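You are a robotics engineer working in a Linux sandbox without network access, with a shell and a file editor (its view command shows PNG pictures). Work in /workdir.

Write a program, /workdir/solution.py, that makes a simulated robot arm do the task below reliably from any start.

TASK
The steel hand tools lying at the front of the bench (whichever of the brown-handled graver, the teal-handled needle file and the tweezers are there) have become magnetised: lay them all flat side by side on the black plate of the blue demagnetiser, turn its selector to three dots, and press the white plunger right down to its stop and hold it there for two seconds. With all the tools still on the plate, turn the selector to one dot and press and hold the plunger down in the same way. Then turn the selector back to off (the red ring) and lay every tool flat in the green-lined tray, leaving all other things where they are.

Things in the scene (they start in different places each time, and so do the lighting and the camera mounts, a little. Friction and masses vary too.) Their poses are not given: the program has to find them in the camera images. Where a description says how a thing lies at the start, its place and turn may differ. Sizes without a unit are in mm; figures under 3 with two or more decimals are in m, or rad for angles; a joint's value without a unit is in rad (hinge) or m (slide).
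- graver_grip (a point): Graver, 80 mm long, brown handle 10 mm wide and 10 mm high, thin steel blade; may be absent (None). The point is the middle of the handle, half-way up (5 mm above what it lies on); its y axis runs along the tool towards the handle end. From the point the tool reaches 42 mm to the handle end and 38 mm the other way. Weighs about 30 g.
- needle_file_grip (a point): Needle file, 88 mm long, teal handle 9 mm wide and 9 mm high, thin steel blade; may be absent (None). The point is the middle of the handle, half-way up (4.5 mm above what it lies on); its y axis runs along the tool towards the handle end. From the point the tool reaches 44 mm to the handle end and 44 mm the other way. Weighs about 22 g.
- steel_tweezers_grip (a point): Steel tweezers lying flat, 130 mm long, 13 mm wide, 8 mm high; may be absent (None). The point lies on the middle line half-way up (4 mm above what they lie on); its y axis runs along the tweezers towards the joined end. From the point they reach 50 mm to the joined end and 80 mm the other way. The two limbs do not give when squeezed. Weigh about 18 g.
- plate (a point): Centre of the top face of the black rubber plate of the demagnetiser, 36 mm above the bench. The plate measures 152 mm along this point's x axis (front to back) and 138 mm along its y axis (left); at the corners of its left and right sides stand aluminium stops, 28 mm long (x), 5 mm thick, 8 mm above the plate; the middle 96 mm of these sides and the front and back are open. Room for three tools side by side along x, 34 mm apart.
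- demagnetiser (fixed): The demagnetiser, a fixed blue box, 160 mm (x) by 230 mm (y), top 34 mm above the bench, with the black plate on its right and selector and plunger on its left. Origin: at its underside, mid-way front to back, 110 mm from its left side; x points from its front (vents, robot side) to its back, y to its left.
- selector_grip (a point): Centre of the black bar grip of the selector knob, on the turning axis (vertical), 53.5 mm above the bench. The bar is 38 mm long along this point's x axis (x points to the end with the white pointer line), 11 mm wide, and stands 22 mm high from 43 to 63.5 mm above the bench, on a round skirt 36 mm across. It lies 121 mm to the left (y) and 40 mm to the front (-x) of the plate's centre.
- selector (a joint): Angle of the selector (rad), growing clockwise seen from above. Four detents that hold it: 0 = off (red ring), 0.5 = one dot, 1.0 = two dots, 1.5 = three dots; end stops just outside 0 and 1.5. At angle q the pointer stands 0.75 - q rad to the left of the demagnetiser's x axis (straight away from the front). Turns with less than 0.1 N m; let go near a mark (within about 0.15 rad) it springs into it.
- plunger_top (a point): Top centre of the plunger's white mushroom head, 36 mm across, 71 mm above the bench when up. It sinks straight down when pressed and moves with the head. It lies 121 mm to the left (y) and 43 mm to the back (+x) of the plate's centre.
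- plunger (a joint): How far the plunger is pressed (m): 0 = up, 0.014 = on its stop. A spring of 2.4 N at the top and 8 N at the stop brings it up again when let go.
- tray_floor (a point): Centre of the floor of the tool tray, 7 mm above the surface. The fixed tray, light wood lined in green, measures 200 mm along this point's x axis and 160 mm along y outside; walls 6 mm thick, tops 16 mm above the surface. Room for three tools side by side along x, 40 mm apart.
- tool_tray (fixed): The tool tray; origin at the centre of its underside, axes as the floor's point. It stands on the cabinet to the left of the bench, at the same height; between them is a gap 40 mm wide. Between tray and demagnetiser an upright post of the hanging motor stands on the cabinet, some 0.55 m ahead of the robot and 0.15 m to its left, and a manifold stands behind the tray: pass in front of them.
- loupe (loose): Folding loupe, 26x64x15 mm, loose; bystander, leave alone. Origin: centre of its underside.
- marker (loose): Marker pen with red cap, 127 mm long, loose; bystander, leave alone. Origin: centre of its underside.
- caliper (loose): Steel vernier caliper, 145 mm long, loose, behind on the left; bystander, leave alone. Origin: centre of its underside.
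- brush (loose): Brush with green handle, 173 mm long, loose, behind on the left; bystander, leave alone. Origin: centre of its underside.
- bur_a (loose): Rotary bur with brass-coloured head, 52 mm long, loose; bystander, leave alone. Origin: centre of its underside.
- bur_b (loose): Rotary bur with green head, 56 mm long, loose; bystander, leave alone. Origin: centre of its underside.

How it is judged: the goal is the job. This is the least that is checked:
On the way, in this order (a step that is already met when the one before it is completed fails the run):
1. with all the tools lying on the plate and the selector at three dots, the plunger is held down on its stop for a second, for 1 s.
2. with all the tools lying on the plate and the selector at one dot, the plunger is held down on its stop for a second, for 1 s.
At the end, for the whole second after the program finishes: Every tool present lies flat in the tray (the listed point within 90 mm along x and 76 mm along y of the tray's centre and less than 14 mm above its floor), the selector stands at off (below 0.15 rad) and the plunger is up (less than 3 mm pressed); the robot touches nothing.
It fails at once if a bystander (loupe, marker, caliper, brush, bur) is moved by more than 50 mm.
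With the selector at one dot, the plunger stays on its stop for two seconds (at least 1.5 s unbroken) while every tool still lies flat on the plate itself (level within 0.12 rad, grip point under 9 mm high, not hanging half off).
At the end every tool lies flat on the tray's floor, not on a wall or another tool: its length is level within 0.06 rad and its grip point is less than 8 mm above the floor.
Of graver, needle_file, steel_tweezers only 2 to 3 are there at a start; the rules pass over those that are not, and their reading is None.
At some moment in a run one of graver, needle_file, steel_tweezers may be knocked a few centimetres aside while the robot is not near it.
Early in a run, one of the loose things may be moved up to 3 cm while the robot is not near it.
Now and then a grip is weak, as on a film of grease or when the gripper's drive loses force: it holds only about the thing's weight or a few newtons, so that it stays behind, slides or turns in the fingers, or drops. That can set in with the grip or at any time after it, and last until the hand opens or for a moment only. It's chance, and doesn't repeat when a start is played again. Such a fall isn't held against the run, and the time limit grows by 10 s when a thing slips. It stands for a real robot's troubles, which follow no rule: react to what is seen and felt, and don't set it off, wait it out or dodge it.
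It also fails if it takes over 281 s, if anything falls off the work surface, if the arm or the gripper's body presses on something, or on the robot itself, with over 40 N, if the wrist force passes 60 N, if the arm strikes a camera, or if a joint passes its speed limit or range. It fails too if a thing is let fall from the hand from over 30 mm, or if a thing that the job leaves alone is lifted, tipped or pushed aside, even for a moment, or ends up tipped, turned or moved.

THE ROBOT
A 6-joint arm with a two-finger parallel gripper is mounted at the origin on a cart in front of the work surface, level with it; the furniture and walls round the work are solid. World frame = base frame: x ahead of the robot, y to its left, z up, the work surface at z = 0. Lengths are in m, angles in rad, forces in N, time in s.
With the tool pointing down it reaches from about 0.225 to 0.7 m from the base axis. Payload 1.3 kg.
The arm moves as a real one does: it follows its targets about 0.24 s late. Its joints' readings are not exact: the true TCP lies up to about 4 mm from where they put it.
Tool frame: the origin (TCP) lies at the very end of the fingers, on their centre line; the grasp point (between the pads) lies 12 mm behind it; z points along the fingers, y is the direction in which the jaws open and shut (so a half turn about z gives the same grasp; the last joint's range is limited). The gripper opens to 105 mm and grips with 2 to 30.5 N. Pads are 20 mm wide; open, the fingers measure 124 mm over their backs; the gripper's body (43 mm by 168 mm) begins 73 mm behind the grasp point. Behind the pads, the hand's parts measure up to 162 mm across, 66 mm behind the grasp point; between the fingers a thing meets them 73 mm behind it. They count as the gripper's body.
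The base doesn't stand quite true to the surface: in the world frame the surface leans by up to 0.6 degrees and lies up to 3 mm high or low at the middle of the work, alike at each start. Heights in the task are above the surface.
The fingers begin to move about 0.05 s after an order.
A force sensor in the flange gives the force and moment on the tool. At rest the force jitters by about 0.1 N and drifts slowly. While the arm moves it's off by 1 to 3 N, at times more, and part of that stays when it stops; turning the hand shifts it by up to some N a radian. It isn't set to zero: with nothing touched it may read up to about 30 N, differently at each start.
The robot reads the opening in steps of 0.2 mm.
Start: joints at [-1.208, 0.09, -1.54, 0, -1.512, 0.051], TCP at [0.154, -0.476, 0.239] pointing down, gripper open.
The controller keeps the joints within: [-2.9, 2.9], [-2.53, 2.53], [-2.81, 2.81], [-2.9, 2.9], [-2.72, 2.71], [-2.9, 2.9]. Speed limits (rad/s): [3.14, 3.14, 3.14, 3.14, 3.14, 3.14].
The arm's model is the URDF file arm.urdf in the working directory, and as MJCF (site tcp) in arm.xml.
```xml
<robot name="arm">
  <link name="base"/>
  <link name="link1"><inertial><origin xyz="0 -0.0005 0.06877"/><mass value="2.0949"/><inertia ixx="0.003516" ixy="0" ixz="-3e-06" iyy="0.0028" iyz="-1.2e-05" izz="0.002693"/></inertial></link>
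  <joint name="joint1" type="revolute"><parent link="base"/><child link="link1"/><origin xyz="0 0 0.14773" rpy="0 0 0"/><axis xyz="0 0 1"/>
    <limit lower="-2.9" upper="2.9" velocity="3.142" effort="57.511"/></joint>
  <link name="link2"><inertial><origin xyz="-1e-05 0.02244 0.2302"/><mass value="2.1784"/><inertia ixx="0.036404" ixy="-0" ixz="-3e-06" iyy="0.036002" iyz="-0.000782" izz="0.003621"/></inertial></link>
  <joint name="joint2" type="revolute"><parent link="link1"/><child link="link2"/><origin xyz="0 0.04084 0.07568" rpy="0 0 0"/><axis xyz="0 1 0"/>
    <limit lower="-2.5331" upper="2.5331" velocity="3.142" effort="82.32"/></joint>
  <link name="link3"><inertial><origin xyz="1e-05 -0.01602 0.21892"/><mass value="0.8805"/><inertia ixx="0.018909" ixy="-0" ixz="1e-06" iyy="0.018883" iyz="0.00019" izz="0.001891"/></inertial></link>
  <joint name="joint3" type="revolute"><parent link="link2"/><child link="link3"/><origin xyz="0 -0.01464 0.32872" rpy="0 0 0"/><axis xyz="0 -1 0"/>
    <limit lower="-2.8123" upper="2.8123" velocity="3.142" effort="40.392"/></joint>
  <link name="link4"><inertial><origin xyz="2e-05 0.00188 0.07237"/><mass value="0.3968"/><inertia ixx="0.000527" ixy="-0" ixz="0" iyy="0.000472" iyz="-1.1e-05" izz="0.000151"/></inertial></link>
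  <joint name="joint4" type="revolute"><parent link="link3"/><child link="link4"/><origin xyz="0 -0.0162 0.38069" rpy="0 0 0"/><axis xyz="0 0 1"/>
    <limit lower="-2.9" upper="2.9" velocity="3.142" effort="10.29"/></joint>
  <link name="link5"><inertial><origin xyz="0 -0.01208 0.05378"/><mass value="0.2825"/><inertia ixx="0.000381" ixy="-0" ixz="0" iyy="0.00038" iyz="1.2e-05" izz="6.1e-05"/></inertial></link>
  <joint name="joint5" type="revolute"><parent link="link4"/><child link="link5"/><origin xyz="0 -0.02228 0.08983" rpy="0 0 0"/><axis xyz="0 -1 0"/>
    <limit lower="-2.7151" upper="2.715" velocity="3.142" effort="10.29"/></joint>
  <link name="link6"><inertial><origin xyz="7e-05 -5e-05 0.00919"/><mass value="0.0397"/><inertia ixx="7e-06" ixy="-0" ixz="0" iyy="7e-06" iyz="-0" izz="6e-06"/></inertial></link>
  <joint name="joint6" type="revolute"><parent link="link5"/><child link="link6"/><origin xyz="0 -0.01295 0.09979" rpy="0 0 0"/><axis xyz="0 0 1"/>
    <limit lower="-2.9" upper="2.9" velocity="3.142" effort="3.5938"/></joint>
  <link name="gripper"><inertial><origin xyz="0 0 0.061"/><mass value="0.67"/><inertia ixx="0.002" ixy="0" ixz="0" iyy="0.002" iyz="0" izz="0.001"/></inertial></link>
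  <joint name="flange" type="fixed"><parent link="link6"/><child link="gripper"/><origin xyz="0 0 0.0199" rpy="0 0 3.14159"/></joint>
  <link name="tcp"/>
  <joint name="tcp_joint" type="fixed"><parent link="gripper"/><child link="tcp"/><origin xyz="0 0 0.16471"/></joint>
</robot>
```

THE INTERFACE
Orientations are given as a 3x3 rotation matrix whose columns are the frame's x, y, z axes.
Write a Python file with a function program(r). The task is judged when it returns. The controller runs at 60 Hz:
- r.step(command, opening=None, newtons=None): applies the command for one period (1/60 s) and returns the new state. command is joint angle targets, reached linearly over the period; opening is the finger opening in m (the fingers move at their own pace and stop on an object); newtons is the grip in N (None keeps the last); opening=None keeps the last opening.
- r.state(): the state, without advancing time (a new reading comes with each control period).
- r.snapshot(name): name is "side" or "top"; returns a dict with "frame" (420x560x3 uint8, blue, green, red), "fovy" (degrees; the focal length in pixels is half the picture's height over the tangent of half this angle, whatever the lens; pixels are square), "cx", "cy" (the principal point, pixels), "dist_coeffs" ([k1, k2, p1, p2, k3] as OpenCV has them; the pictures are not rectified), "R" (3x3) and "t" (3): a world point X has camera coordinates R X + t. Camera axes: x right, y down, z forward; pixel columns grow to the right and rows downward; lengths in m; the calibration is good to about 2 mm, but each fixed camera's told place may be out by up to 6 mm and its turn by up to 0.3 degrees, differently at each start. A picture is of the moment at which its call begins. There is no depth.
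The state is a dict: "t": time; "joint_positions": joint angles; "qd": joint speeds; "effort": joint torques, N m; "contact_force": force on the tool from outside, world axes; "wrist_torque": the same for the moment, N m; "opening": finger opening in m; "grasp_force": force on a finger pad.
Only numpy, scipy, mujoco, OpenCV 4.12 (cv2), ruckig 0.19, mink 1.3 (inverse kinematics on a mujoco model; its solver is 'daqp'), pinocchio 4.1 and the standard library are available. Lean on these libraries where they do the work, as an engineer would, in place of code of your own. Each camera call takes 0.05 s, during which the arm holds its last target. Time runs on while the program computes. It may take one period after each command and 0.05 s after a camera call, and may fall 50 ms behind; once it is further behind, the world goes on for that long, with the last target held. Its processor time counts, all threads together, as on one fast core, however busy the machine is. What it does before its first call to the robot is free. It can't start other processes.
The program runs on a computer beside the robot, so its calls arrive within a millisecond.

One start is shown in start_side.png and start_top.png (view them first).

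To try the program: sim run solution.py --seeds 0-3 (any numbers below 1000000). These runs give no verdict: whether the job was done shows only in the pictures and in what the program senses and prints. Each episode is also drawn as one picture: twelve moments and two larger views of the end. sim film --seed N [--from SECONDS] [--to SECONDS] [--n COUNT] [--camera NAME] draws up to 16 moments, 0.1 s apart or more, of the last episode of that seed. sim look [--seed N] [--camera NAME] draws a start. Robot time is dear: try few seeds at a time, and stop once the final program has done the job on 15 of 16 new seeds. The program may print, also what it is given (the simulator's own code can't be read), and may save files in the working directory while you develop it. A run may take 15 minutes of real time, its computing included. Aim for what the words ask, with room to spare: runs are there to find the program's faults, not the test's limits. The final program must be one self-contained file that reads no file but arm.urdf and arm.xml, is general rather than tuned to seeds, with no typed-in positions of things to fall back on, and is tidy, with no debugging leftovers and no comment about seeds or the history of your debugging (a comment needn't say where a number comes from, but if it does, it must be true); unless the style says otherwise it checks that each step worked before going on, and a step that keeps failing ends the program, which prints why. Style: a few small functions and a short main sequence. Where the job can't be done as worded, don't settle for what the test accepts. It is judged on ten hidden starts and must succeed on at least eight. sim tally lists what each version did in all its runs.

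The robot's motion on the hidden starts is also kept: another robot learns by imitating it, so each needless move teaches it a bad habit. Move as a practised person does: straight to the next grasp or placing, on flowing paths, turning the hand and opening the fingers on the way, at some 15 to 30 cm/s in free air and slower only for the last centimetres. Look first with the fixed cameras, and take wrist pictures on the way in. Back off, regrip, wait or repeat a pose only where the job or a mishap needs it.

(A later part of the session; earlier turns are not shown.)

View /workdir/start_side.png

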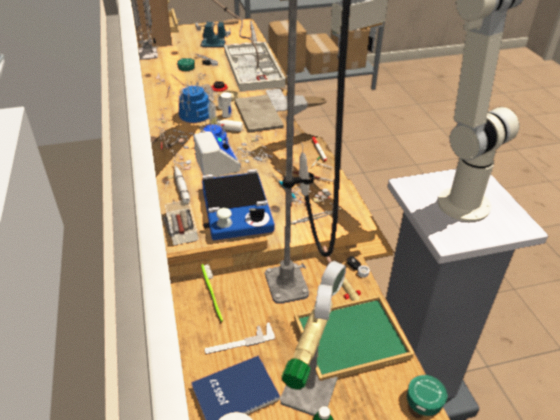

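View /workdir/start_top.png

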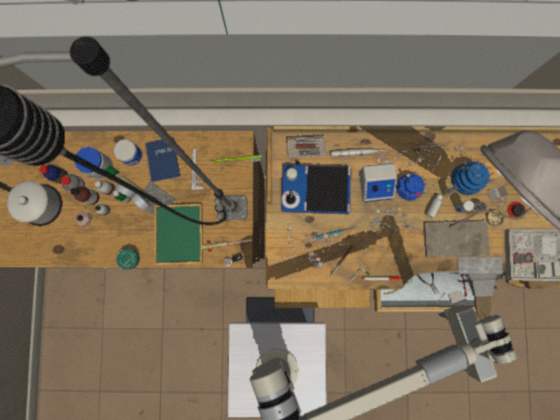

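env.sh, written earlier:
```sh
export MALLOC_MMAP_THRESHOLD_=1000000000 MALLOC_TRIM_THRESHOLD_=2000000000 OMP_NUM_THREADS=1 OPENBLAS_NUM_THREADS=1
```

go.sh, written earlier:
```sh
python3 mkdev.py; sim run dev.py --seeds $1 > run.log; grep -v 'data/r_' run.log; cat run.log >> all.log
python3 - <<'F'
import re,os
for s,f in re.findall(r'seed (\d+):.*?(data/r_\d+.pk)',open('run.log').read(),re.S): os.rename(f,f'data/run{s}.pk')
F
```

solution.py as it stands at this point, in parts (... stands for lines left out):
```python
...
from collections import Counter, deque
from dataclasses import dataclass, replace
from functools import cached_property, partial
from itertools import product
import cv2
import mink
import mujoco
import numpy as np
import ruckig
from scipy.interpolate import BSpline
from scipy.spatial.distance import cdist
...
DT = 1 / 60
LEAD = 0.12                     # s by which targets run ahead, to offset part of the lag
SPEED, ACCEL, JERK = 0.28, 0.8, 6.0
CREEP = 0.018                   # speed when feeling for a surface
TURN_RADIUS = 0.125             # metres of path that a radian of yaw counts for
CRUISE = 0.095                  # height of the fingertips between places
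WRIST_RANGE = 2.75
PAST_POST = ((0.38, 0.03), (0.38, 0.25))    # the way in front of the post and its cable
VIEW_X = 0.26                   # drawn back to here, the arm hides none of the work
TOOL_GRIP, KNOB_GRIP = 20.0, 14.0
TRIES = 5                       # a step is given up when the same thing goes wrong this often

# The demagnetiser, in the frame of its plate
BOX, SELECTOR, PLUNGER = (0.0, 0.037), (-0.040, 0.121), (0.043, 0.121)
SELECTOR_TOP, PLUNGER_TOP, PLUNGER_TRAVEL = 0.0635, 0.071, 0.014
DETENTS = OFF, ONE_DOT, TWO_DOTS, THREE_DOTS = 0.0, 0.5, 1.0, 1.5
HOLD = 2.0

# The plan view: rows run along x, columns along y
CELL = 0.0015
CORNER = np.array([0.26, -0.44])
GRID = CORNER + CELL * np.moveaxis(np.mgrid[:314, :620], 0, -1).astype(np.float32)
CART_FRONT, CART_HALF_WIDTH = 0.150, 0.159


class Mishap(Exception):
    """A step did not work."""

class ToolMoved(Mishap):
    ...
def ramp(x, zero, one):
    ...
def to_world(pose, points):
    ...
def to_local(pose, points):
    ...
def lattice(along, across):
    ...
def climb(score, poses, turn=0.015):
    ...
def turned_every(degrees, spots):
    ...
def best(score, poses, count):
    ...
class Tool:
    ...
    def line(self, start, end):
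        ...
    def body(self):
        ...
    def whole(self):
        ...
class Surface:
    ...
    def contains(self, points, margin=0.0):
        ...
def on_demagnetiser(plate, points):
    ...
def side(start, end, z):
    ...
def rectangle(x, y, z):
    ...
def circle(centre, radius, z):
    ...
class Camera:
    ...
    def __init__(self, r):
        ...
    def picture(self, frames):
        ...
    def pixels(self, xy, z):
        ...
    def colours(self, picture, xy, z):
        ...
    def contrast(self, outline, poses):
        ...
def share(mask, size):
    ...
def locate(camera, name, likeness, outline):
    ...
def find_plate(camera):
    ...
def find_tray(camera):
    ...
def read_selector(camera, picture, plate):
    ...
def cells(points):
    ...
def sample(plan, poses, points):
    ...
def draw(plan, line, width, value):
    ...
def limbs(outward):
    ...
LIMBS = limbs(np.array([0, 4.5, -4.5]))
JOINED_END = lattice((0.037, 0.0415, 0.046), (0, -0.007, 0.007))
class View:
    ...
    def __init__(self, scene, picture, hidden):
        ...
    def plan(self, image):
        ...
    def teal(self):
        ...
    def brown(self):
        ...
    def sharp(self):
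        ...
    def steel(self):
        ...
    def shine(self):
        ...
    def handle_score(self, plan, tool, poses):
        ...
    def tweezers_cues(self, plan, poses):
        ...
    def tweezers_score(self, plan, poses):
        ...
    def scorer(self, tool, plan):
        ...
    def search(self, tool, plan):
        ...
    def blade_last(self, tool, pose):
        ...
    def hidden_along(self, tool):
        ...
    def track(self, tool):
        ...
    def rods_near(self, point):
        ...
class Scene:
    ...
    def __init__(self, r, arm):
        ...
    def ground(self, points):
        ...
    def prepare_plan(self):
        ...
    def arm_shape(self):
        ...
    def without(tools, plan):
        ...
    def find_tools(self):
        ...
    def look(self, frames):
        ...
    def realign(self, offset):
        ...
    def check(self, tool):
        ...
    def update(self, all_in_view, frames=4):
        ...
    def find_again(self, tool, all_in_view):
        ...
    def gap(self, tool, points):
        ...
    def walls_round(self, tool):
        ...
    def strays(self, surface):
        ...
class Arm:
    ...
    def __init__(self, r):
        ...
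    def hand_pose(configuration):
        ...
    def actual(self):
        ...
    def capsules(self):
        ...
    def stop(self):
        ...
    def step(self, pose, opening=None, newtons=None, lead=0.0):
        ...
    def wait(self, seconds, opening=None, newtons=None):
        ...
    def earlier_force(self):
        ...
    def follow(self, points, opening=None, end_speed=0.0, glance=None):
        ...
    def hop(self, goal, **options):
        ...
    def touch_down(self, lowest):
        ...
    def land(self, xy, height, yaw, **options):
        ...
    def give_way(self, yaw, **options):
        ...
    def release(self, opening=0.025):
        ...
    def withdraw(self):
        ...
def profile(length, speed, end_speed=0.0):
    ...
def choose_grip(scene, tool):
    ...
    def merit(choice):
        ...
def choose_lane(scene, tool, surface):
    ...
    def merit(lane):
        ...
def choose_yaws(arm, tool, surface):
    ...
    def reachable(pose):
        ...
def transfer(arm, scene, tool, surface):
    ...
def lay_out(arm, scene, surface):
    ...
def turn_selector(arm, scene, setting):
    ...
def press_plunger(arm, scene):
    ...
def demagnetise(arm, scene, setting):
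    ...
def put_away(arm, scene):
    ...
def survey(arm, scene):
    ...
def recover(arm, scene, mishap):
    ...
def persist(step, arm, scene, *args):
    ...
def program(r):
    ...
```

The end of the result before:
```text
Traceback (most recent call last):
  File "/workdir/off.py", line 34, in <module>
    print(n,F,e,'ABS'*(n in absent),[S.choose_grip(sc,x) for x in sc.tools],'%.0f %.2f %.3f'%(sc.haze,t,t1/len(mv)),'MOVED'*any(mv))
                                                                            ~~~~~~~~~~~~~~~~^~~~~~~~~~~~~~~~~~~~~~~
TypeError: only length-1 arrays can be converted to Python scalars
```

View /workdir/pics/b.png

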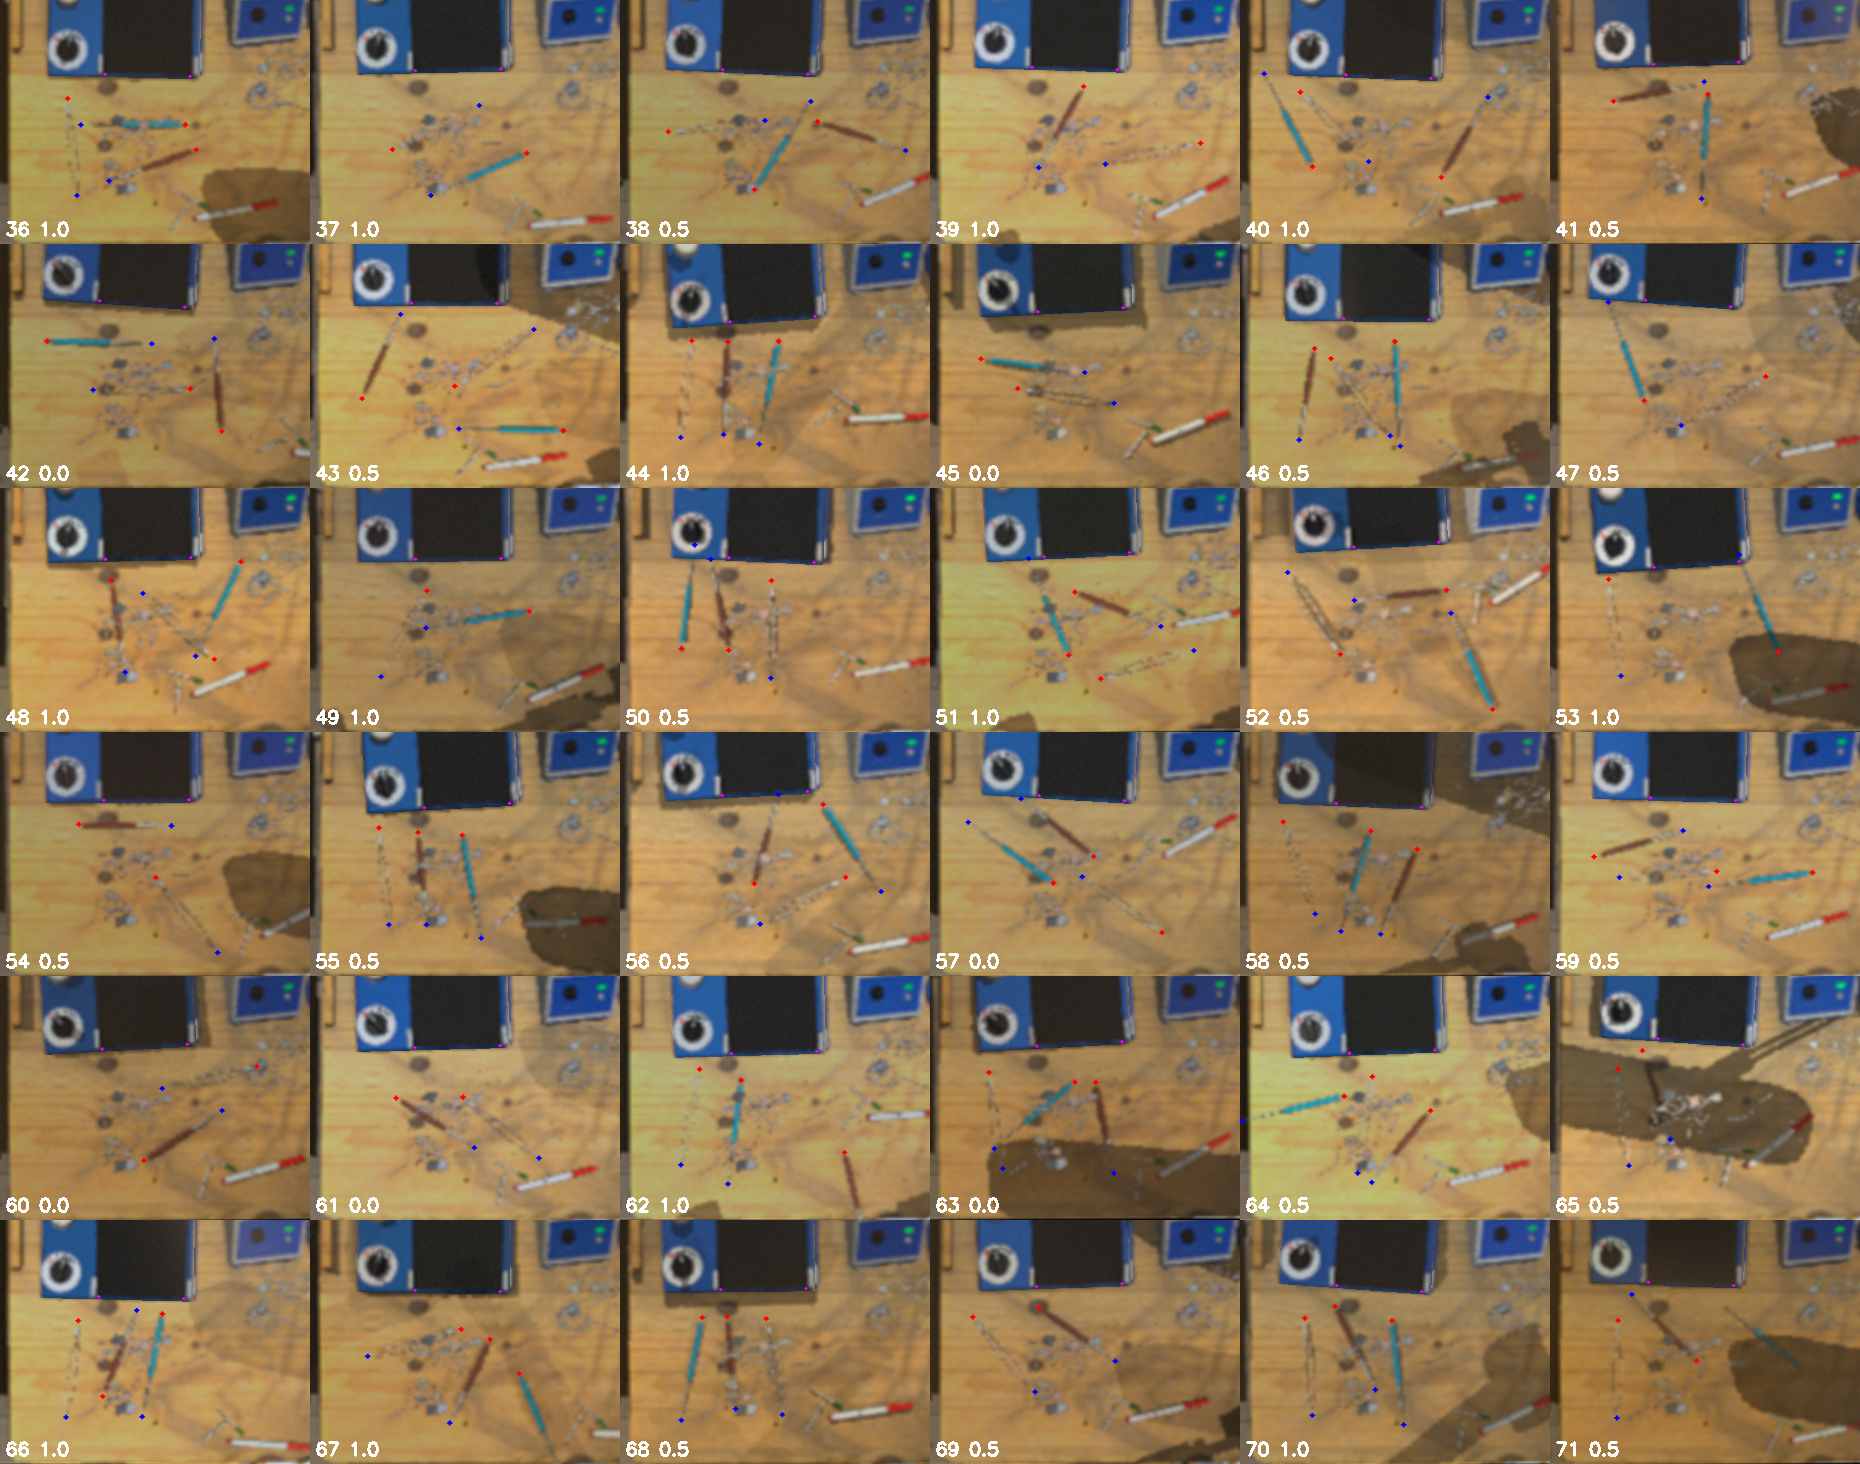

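```bash
cd /workdir; . ./env.sh; sed -i 's/(sc.haze,t/(sc.haze[2],t/' off.py; sed -i 's/np.array(\[0.26, -0.44\])/np.array([0.23, -0.44])/; s/\[:314, :620\]/[:334, :620]/; s/VIEW_X = 0.26 /VIEW_X = 0.25 /; s/(x > -0.34)/(x > -0.36)/' solution.py; python3 off.py 0 72
```

View /workdir/pics/b.png

```bash
cd /workdir; . ./env.sh; time sh go.sh 4-7
```

```text
0 [-0.17  0.73  0.15] [ 0. -0. -0.]  [(0.01, 0.036), (-0.02, 0.028)] 8 0.58 0.016 
1 [ 0.55 -1.    0.21] [ 0.   -0.    0.01]  [(-0.02, 0.032), (0.01, 0.032)] 6 0.57 0.018 
2 [-0.17  0.72  0.16] [ 0.    0.   -0.01]  [(0.02, 0.024), (0, 0.024)] 2 0.63 0.015 
3 [ 0.63 -1.    0.04] [-0.    0.    0.02]  [(-0.01, 0.036), (0.02, 0.032)] 7 0.99 0.016 
4 [0.3  0.72 0.2 ] [-0.01 -0.   -0.03]  [(0.01, 0.036), (0.02, 0.036), (-0.02, 0.036)] 7 0.93 0.016 
5 [ 0.43 -1.    0.16] [ 0. -0. -0.]  [(0, 0.036), (-0.02, 0.036)] 6 0.60 0.020 
6 [0.35 0.63 0.11] [ 0.  0. -0.]  [(0, 0.036), (0.01, 0.036), (0, 0.036)] 21 0.43 0.014 
7 [0.51 0.72 0.15] [0.   0.   0.03]  [(0, 0.036), (-0.02, 0.028), (0, 0.036)] 0 0.56 0.018 
8 [0.34 0.71 0.13] [-0.   -0.   -0.01]  [(0, 0.036), (-0.02, 0.036), (0, 0.036)] 10 0.72 0.018 
9 [ 0.48  0.74 -0.06] [-0.18 -0.04 -2.9 ] ABS [(0.02, 0.036), (-0.02, 0.036)] 8 0.57 0.014 
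10 [0.53 0.69 0.21] [-0. -0. -0.]  [(0.02, 0.028), (-0.02, 0.028), (0.01, 0.02)] 14 1.19 0.012 
11 [ 0.7   0.74 -0.03] [-0.09 -0.04  2.86] ABS [(0.01, 0.024), (0, 0.036)] 4 0.83 0.019 
12 [ 0.58 -1.    0.18] [-0. -0. -0.]  [(0, 0.036), (0, 0.036)] 2 0.73 0.016 
13 [0.59 0.71 0.21] [0.   0.   0.02]  [(0, 0.036), (0, 0.032), (-0.02, 0.036)] 20 0.74 0.019 
14 [ 0.6   0.7  -0.03] [0.01 0.05 2.01] ABS [(0.02, 0.036), (-0.02, 0.02)] 5 1.12 0.015 
15 [0.43 0.75 0.22] [-0.   -0.   -0.02]  [(0.02, 0.036), (0, 0.036), (0, 0.036)] 25 1.17 0.017 
16 [0.48 0.74 0.18] [0.   0.   0.02]  [(0, 0.036), (0, 0.036), (0, 0.036)] 8 0.58 0.017 
17 [0.65 0.72 0.24] [ 0.  0. -0.]  [(-0.01, 0.036), (0, 0.036), (0.01, 0.036)] 18 0.58 0.015 
18 [0.57 0.7  0.19] [0.   0.   0.02]  [(0, 0.036), (0, 0.036), (0, 0.036)] 3 0.56 0.016 
19 [ 0.57  0.69 -0.05] [-0.05 -0.14 -1.37] ABS [(0, 0.036), (-0.02, 0.024)] 8 0.38 0.013 
20 [0.61 0.72 0.16] [0. 0. 0.]  [(0, 0.036), (0, 0.036), (0, 0.036)] 1 0.36 0.014 
21 [0.54 0.73 0.1 ] [ 0.    0.   -0.05]  [(0, 0.036), (0.01, 0.036), (-0.02, 0.032)] 21 0.50 0.012 
22 [ 0.58 -1.    0.18] [-0.   -0.   -0.02]  [(-0.01, 0.036), (0, 0.032)] 8 0.83 0.015 
23 [0.52 0.59 0.24] [-0.   -0.    0.01]  [(0, 0.036), (0, 0.036), (0, 0.036)] 0 0.90 0.013 
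24 [0.54 0.73 0.11] [-0.    0.   -0.02]  [(0, 0.036), (0, 0.02), (0, 0.036)] 3 1.52 0.017 
25 [ 0.56 -1.    0.16] [-0.  0. -0.]  [(0, 0.028), (0, 0.036)] 24 1.23 0.024 
26 [0.58 0.71 0.18] [ 0.   -0.    0.01]  [(-0.02, 0.036), (0, 0.036), (0.02, 0.028)] 16 1.41 0.015 
27 [0.56 0.68 0.2 ] [ 0.01  0.   -0.01]  [(0.02, 0.036), (0.02, 0.036), (-0.01, 0.036)] 4 0.99 0.019 
28 [0.65 0.57 0.22] [0. 0. 0.]  [(0, 0.036), (0, 0.036), (0.01, 0.02)] 5 2.04 0.023 
29 [ 0.63 -1.    0.21] [-0.    0.   -0.01]  [(0, 0.036), (0.01, 0.036)] 6 1.42 0.021 
30 [0.64 0.72 0.19] [-0.    0.   -0.01]  [(0.02, 0.032), (0.02, 0.036), (0, 0.036)] 5 1.38 0.020 
31 [0.49 0.72 0.22] [-0.   -0.    0.02]  [(0, 0.036), (0, 0.036), (0, 0.036)] 6 1.58 0.017 
32 [-0.16  0.73  0.02] [ 0.   -0.    0.01]  [(0, 0.036), (0, 0.036)] 2 1.82 0.031 
33 [0.59 0.68 0.2 ] [-0. -0. -0.]  [(0, 0.036), (0.02, 0.032), (0, 0.036)] 4 1.47 0.021 
34 [0.55 0.73 0.12] [-0.  0. -0.]  [(0.01, 0.036), (0, 0.036), (0.02, 0.036)] 30 1.60 0.013 
35 [0.46 0.72 0.25] [ 0.    0.   -0.01]  [(0, 0.036), (0.02, 0.036), (0, 0.036)] 28 1.73 0.016 
36 [0.62 0.58 0.16] [ 0.    0.   -0.01]  [(0.02, 0.036), (0.02, 0.032), (-0.01, 0.032)] 21 1.53 0.022 
37 [-0.19  0.72  0.07] [ 0.  0. -0.]  [(-0.02, 0.028), (0.02, 0.036)] 2 2.49 0.042 
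38 [0.56 0.73 0.08] [-0.    0.   -0.04]  [(0, 0.036), (0.02, 0.036), (0.01, 0.036)] 16 1.32 0.014 
39 [ 0.52 -1.    0.23] [0.   0.   0.01]  [(0, 0.036), (0.02, 0.02)] 8 2.57 0.021 
40 [0.59 0.7  0.19] [-0.   -0.    0.02]  [(0, 0.036), (0, 0.036), (0, 0.036)] 16 2.32 0.031 
41 [ 0.55  0.71 -0.03] [-0.15 -0.17  1.7 ] ABS [(-0.02, 0.02), (0.02, 0.036)] 20 1.90 0.030 
42 [0.55 0.75 0.19] [ 0.   -0.    0.04]  [(0, 0.036), (0.02, 0.02), (0, 0.036)] 25 2.12 0.027 
43 [0.42 0.72 0.22] [ 0.    0.   -0.02]  [(0, 0.028), (0, 0.036), (0.01, 0.036)] 9 2.15 0.023 
44 [0.6  0.67 0.18] [ 0.    0.   -0.01]  [(0.02, 0.036), (0.02, 0.032), (0, 0.036)] 2 1.87 0.027 
45 [-0.15  0.61  0.14] [-0.    0.   -0.02]  [(0, 0.032), (0.01, 0.036)] 4 1.66 0.023 
46 [0.42 0.72 0.15] [-0.  0. -0.]  [(0, 0.032), (-0.01, 0.036), (0, 0.036)] 6 1.78 0.028 
47 [-0.18  0.69  0.07] [0.   0.   0.03]  [(-0.01, 0.036), (0, 0.036)] 3 0.67 0.018 
48 [0.41 0.7  0.17] [-0.   -0.    0.01]  [(0, 0.036), (-0.01, 0.036), (0.02, 0.036)] 9 1.15 0.021 
49 [-0.18  0.73  0.19] [ 0.   -0.    0.01]  [(0.02, 0.036), (0, 0.036)] 12 2.01 0.041 
50 [0.62 0.7  0.15] [ 0.  0. -0.]  [(0, 0.036), (0, 0.036), (0, 0.036)] 4 1.32 0.027 
51 [0.62 0.62 0.25] [-0.   -0.    0.01]  [(0, 0.036), (-0.02, 0.036), (0, 0.036)] 7 2.51 0.020 
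52 [0.57 0.74 0.2 ] [0.   0.   0.02]  [(0, 0.036), (0, 0.028), (-0.02, 0.036)] 3 1.18 0.022 
53 [-0.12  0.71  0.13] [-0.    0.   -0.01]  [(0, 0.036), (0, 0.036)] 2 2.20 0.020 
54 [ 0.49 -1.    0.17] [-0.   -0.    0.01]  [(0, 0.036), (0, 0.032)] 29 0.91 0.031 
55 [0.41 0.71 0.14] [ 0. -0. -0.]  [(-0.02, 0.036), (0.02, 0.028), (0, 0.036)] 1 1.98 0.030 
56 [0.46 0.75 0.18] [ 0. -0.  0.]  [(0, 0.036), (0, 0.028), (-0.02, 0.02)] 4 1.47 0.024 
57 [0.57 0.72 0.24] [-0.   -0.    0.02]  [(0, 0.036), (-0.02, 0.028), (-0.02, 0.036)] 2 1.75 0.024 
58 [0.58 0.65 0.15] [-0.  0. -0.]  [(-0.02, 0.036), (0, 0.036), (0, 0.036)] 15 2.38 0.020 
59 [0.43 0.72 0.14] [ 0.   -0.   -0.01]  [(0, 0.036), (0, 0.036), (0.01, 0.032)] 9 0.53 0.019 
60 [ 0.69 -1.    0.12] [-0.    0.   -0.01]  [(0.01, 0.036), (0, 0.024)] 18 0.56 0.017 
61 [ 0.59 -1.    0.26] [ 0.    0.   -0.02]  [(-0.02, 0.036), (0, 0.02)] 8 0.77 0.023 
62 [0.57 0.59 0.2 ] [-0.    0.   -0.01]  [(0, 0.036), (0, 0.032), (0, 0.036)] 4 0.90 0.018 
63 [0.64 0.71 0.23] [0.01 0.   0.01]  [(-0.01, 0.036), (0, 0.036), (0, 0.036)] 20 0.77 0.015 
64 [0.6  0.74 0.03] [-0.    0.   -0.02]  [(0.02, 0.024), (-0.02, 0.028), (0, 0.036)] 10 0.80 0.019 
65 [ 0.44 -1.    0.19] [ 0.   -0.    0.01]  [(0, 0.036), (0, 0.036)] 4 0.62 0.018 
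66 [0.57 0.69 0.18] [0.   0.   0.01]  [(0.02, 0.036), (0, 0.036), (0.01, 0.032)] 11 0.80 0.016 
67 [0.68 0.68 0.1 ] [ 0. -0. -0.]  [(0, 0.036), (-0.02, 0.036), (0, 0.032)] 2 0.80 0.019 
68 [0.54 0.71 0.13] [-0.    0.    0.01]  [(-0.02, 0.036), (0.02, 0.032), (0, 0.036)] 23 0.97 0.019 
69 [ 0.56 -1.    0.2 ] [-0.   -0.    0.02]  [(0, 0.028), (0, 0.036)] 18 0.76 0.019 
70 [0.46 0.75 0.2 ] [ 0.   -0.   -0.01]  [(0, 0.036), (0.02, 0.036), (0, 0.036)] 20 0.48 0.015 
71 [0.25 0.33 0.15] [ 0. -0. -0.]  [(0.02, 0.036), (-0.02, 0.024), (0, 0.036)] 35 0.45 0.017 
[ 0.13 -0.28] [0.81 1.26] [2.56 3.79]
```

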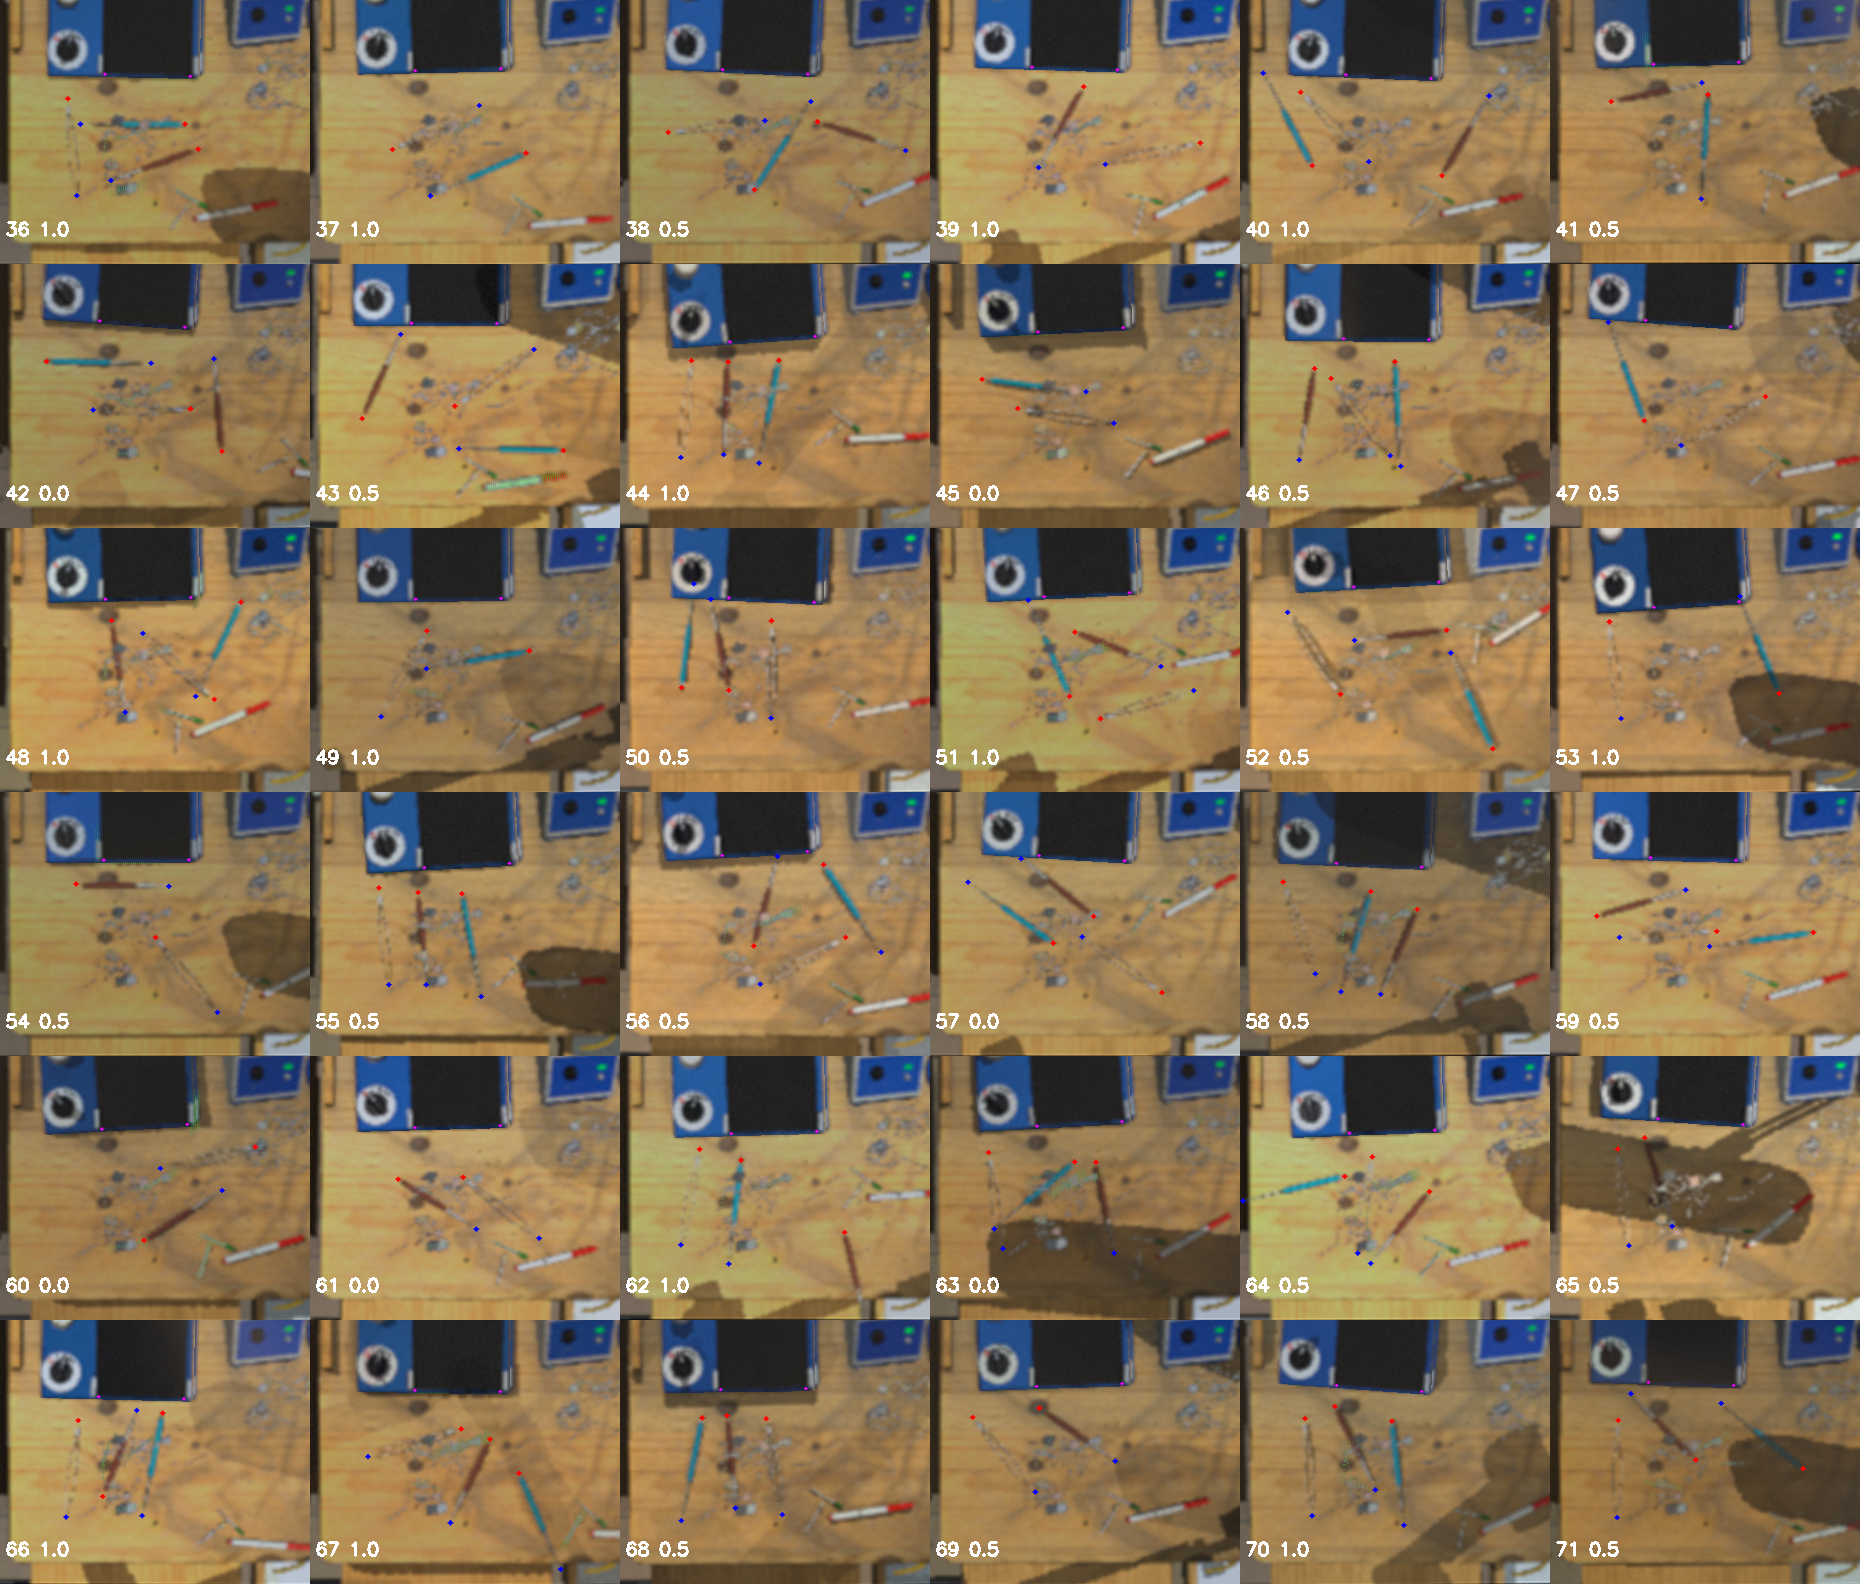

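```text
seed 4: ran (69.49 s, 0.82 s of it while the program computed)
  peaks (forces smoothed over 0.04 s; joint_speed as a share of its limit): {'wrist_N': 22.28, 'joint_speed': 0.59}
  printed:
      0.0 search graver [ 0.4305 -0.1495  4.6786] 0.30 was None
      0.0 search needle file [ 0.4112 -0.0792  3.8247] 0.72 was None
      0.0 search tweezers [ 0.3535 -0.2286  0.6184] 0.20 was None
    Found: tweezers, graver, needle file
      0.0 grip tweezers (0.01, 0.036)
      6.7 laid tweezers plate z=0.0400
      11.7 laid graver plate z=0.0403
      11.7 grip needle file (0.02, 0.02)
      16.4 laid needle file plate z=0.0391
      19.6 realign [0.006  0.0027]
      19.6 turned 1.5
      23.8 pressed z=0.0578
      23.8 search graver [ 0.5852 -0.1695  3.0478] 0.73 was [ 0.5723 -0.1691  3.1041]
    23.8 s: not every tool lay on the plate during the press
      26.2 grip tweezers (-0.01, 0.02)
      30.8 laid tweezers plate z=0.0399
      30.8 turned 1.5
      35.1 pressed z=0.0579
      38.2 turned 0.5
      42.2 pressed z=0.0579
      44.9 turned 0.0
      44.9 grip needle file (-0.02, 0.032)
      50.9 laid needle file tray z=0.0055
      50.9 grip graver (0, 0.024)
      58.8 laid graver tray z=0.0057
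      58.8 grip tweezers (0, 0.02)
      66.5 laid tweezers tray z=0.0059
    Done: the tools are demagnetised and lie in the tray; the selector is off.
seed 5: ran (43.69 s, 0.72 s of it while the program computed)
  peaks (forces smoothed over 0.04 s; joint_speed as a share of its limit): {'wrist_N': 23.13, 'joint_speed': 0.51}
  printed:
      0.0 search graver [ 0.4381 -0.182   9.117 ] 0.43 was None
      0.0 search needle file None -1.00 was None
      0.0 search tweezers [ 0.3814 -0.2225  2.9933] 0.17 was None
    Found: tweezers, graver
      6.2 laid tweezers plate z=0.0397
      6.2 grip graver (-0.02, 0.036)
      10.6 laid graver plate z=0.0396
      13.2 realign [0.0044 0.0002]
      13.2 turned 1.5
      17.3 pressed z=0.0579
      20.3 turned 0.5
      24.3 pressed z=0.0579
      27.0 turned 0.0
      33.0 laid graver tray z=0.0056
      33.0 grip tweezers (0.02, 0.036)
      40.7 laid tweezers tray z=0.0068
    Done: the tools are demagnetised and lie in the tray; the selector is off.
seed 6: ran (63.04 s, 0.74 s of it while the program computed)
  peaks (forces smoothed over 0.04 s; joint_speed as a share of its limit): {'wrist_N': 20.9, 'joint_speed': 0.65}
  printed:
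      0.0 search graver [ 0.4342 -0.056   5.328 ] 0.36 was None
      0.0 search needle file [ 0.4238 -0.118   9.0982] 0.63 was None
      0.0 search tweezers [ 0.421  -0.1811  0.0699] 0.09 was None
    Found: tweezers, needle file, graver
      7.2 laid tweezers plate z=0.0401
      7.2 grip needle file (0.02, 0.036)
      11.9 laid needle file plate z=0.0395
    15.2 s: the graver slipped out of the fingers
      16.5 grip graver (-0.01, 0.036)
      21.7 laid graver plate z=0.0398
      25.0 realign [ 0.0023 -0.0014]
      25.0 turned 1.5
      29.1 pressed z=0.0579
      32.0 turned 0.5
      36.1 pressed z=0.0579
      38.8 turned 0.0
      38.8 grip graver (0, 0.02)
      44.5 laid graver tray z=0.0106
      52.3 laid needle file tray z=0.0058
      52.3 grip tweezers (0.01, 0.024)
      60.0 laid tweezers tray z=0.0059
      61.4 search graver [0.4342 0.3933 3.0891] 0.55 was [0.4291 0.3682 3.0553]
    Done: the tools are demagnetised and lie in the tray; the selector is off.
seed 7: ran (59.73 s, 0.74 s of it while the program computed)
  peaks (forces smoothed over 0.04 s; joint_speed as a share of its limit): {'wrist_N': 21.58, 'joint_speed': 0.67}
  printed:
      0.0 search graver [ 0.442  -0.0849  4.4629] 0.50 was None
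      0.0 search needle file [ 0.3705 -0.2772  5.4855] 0.72 was None
      0.0 search tweezers [ 0.41   -0.1789  5.7061] 0.13 was None
    Found: needle file, tweezers, graver
      6.1 laid needle file plate z=0.0398
      11.0 laid tweezers plate z=0.0395
      15.9 laid graver plate z=0.0394
      18.7 realign [ 0.0025 -0.0015]
      18.7 turned 1.5
      22.9 pressed z=0.0578
      25.9 turned 0.5
      29.9 pressed z=0.0578
      32.5 turned 0.0
      32.5 grip graver (-0.02, 0.028)
      38.6 laid graver tray z=0.0055
      38.6 grip tweezers (0, 0.024)
      47.1 laid tweezers tray z=0.0057
      47.1 grip needle file (-0.02, 0.024)
    50.1 s: the needle file moved
      50.1 search needle file [ 0.5732 -0.226   6.1949] 0.71 was [ 0.627  -0.198   0.0113]
      50.1 turned 0.0
      56.8 laid needle file tray z=0.0063
    Done: the tools are demagnetised and lie in the tray; the selector is off.
seed 4 drawn, picture: /workdir/pics/film_82_4.png
seed 5 drawn, picture: /workdir/pics/film_82_5.png
seed 6 drawn, picture: /workdir/pics/film_82_6.png
seed 7 drawn, picture: /workdir/pics/film_82_7.png
4 run

real	3m32.319s
user	0m0.092s
sys	0m0.064s
```

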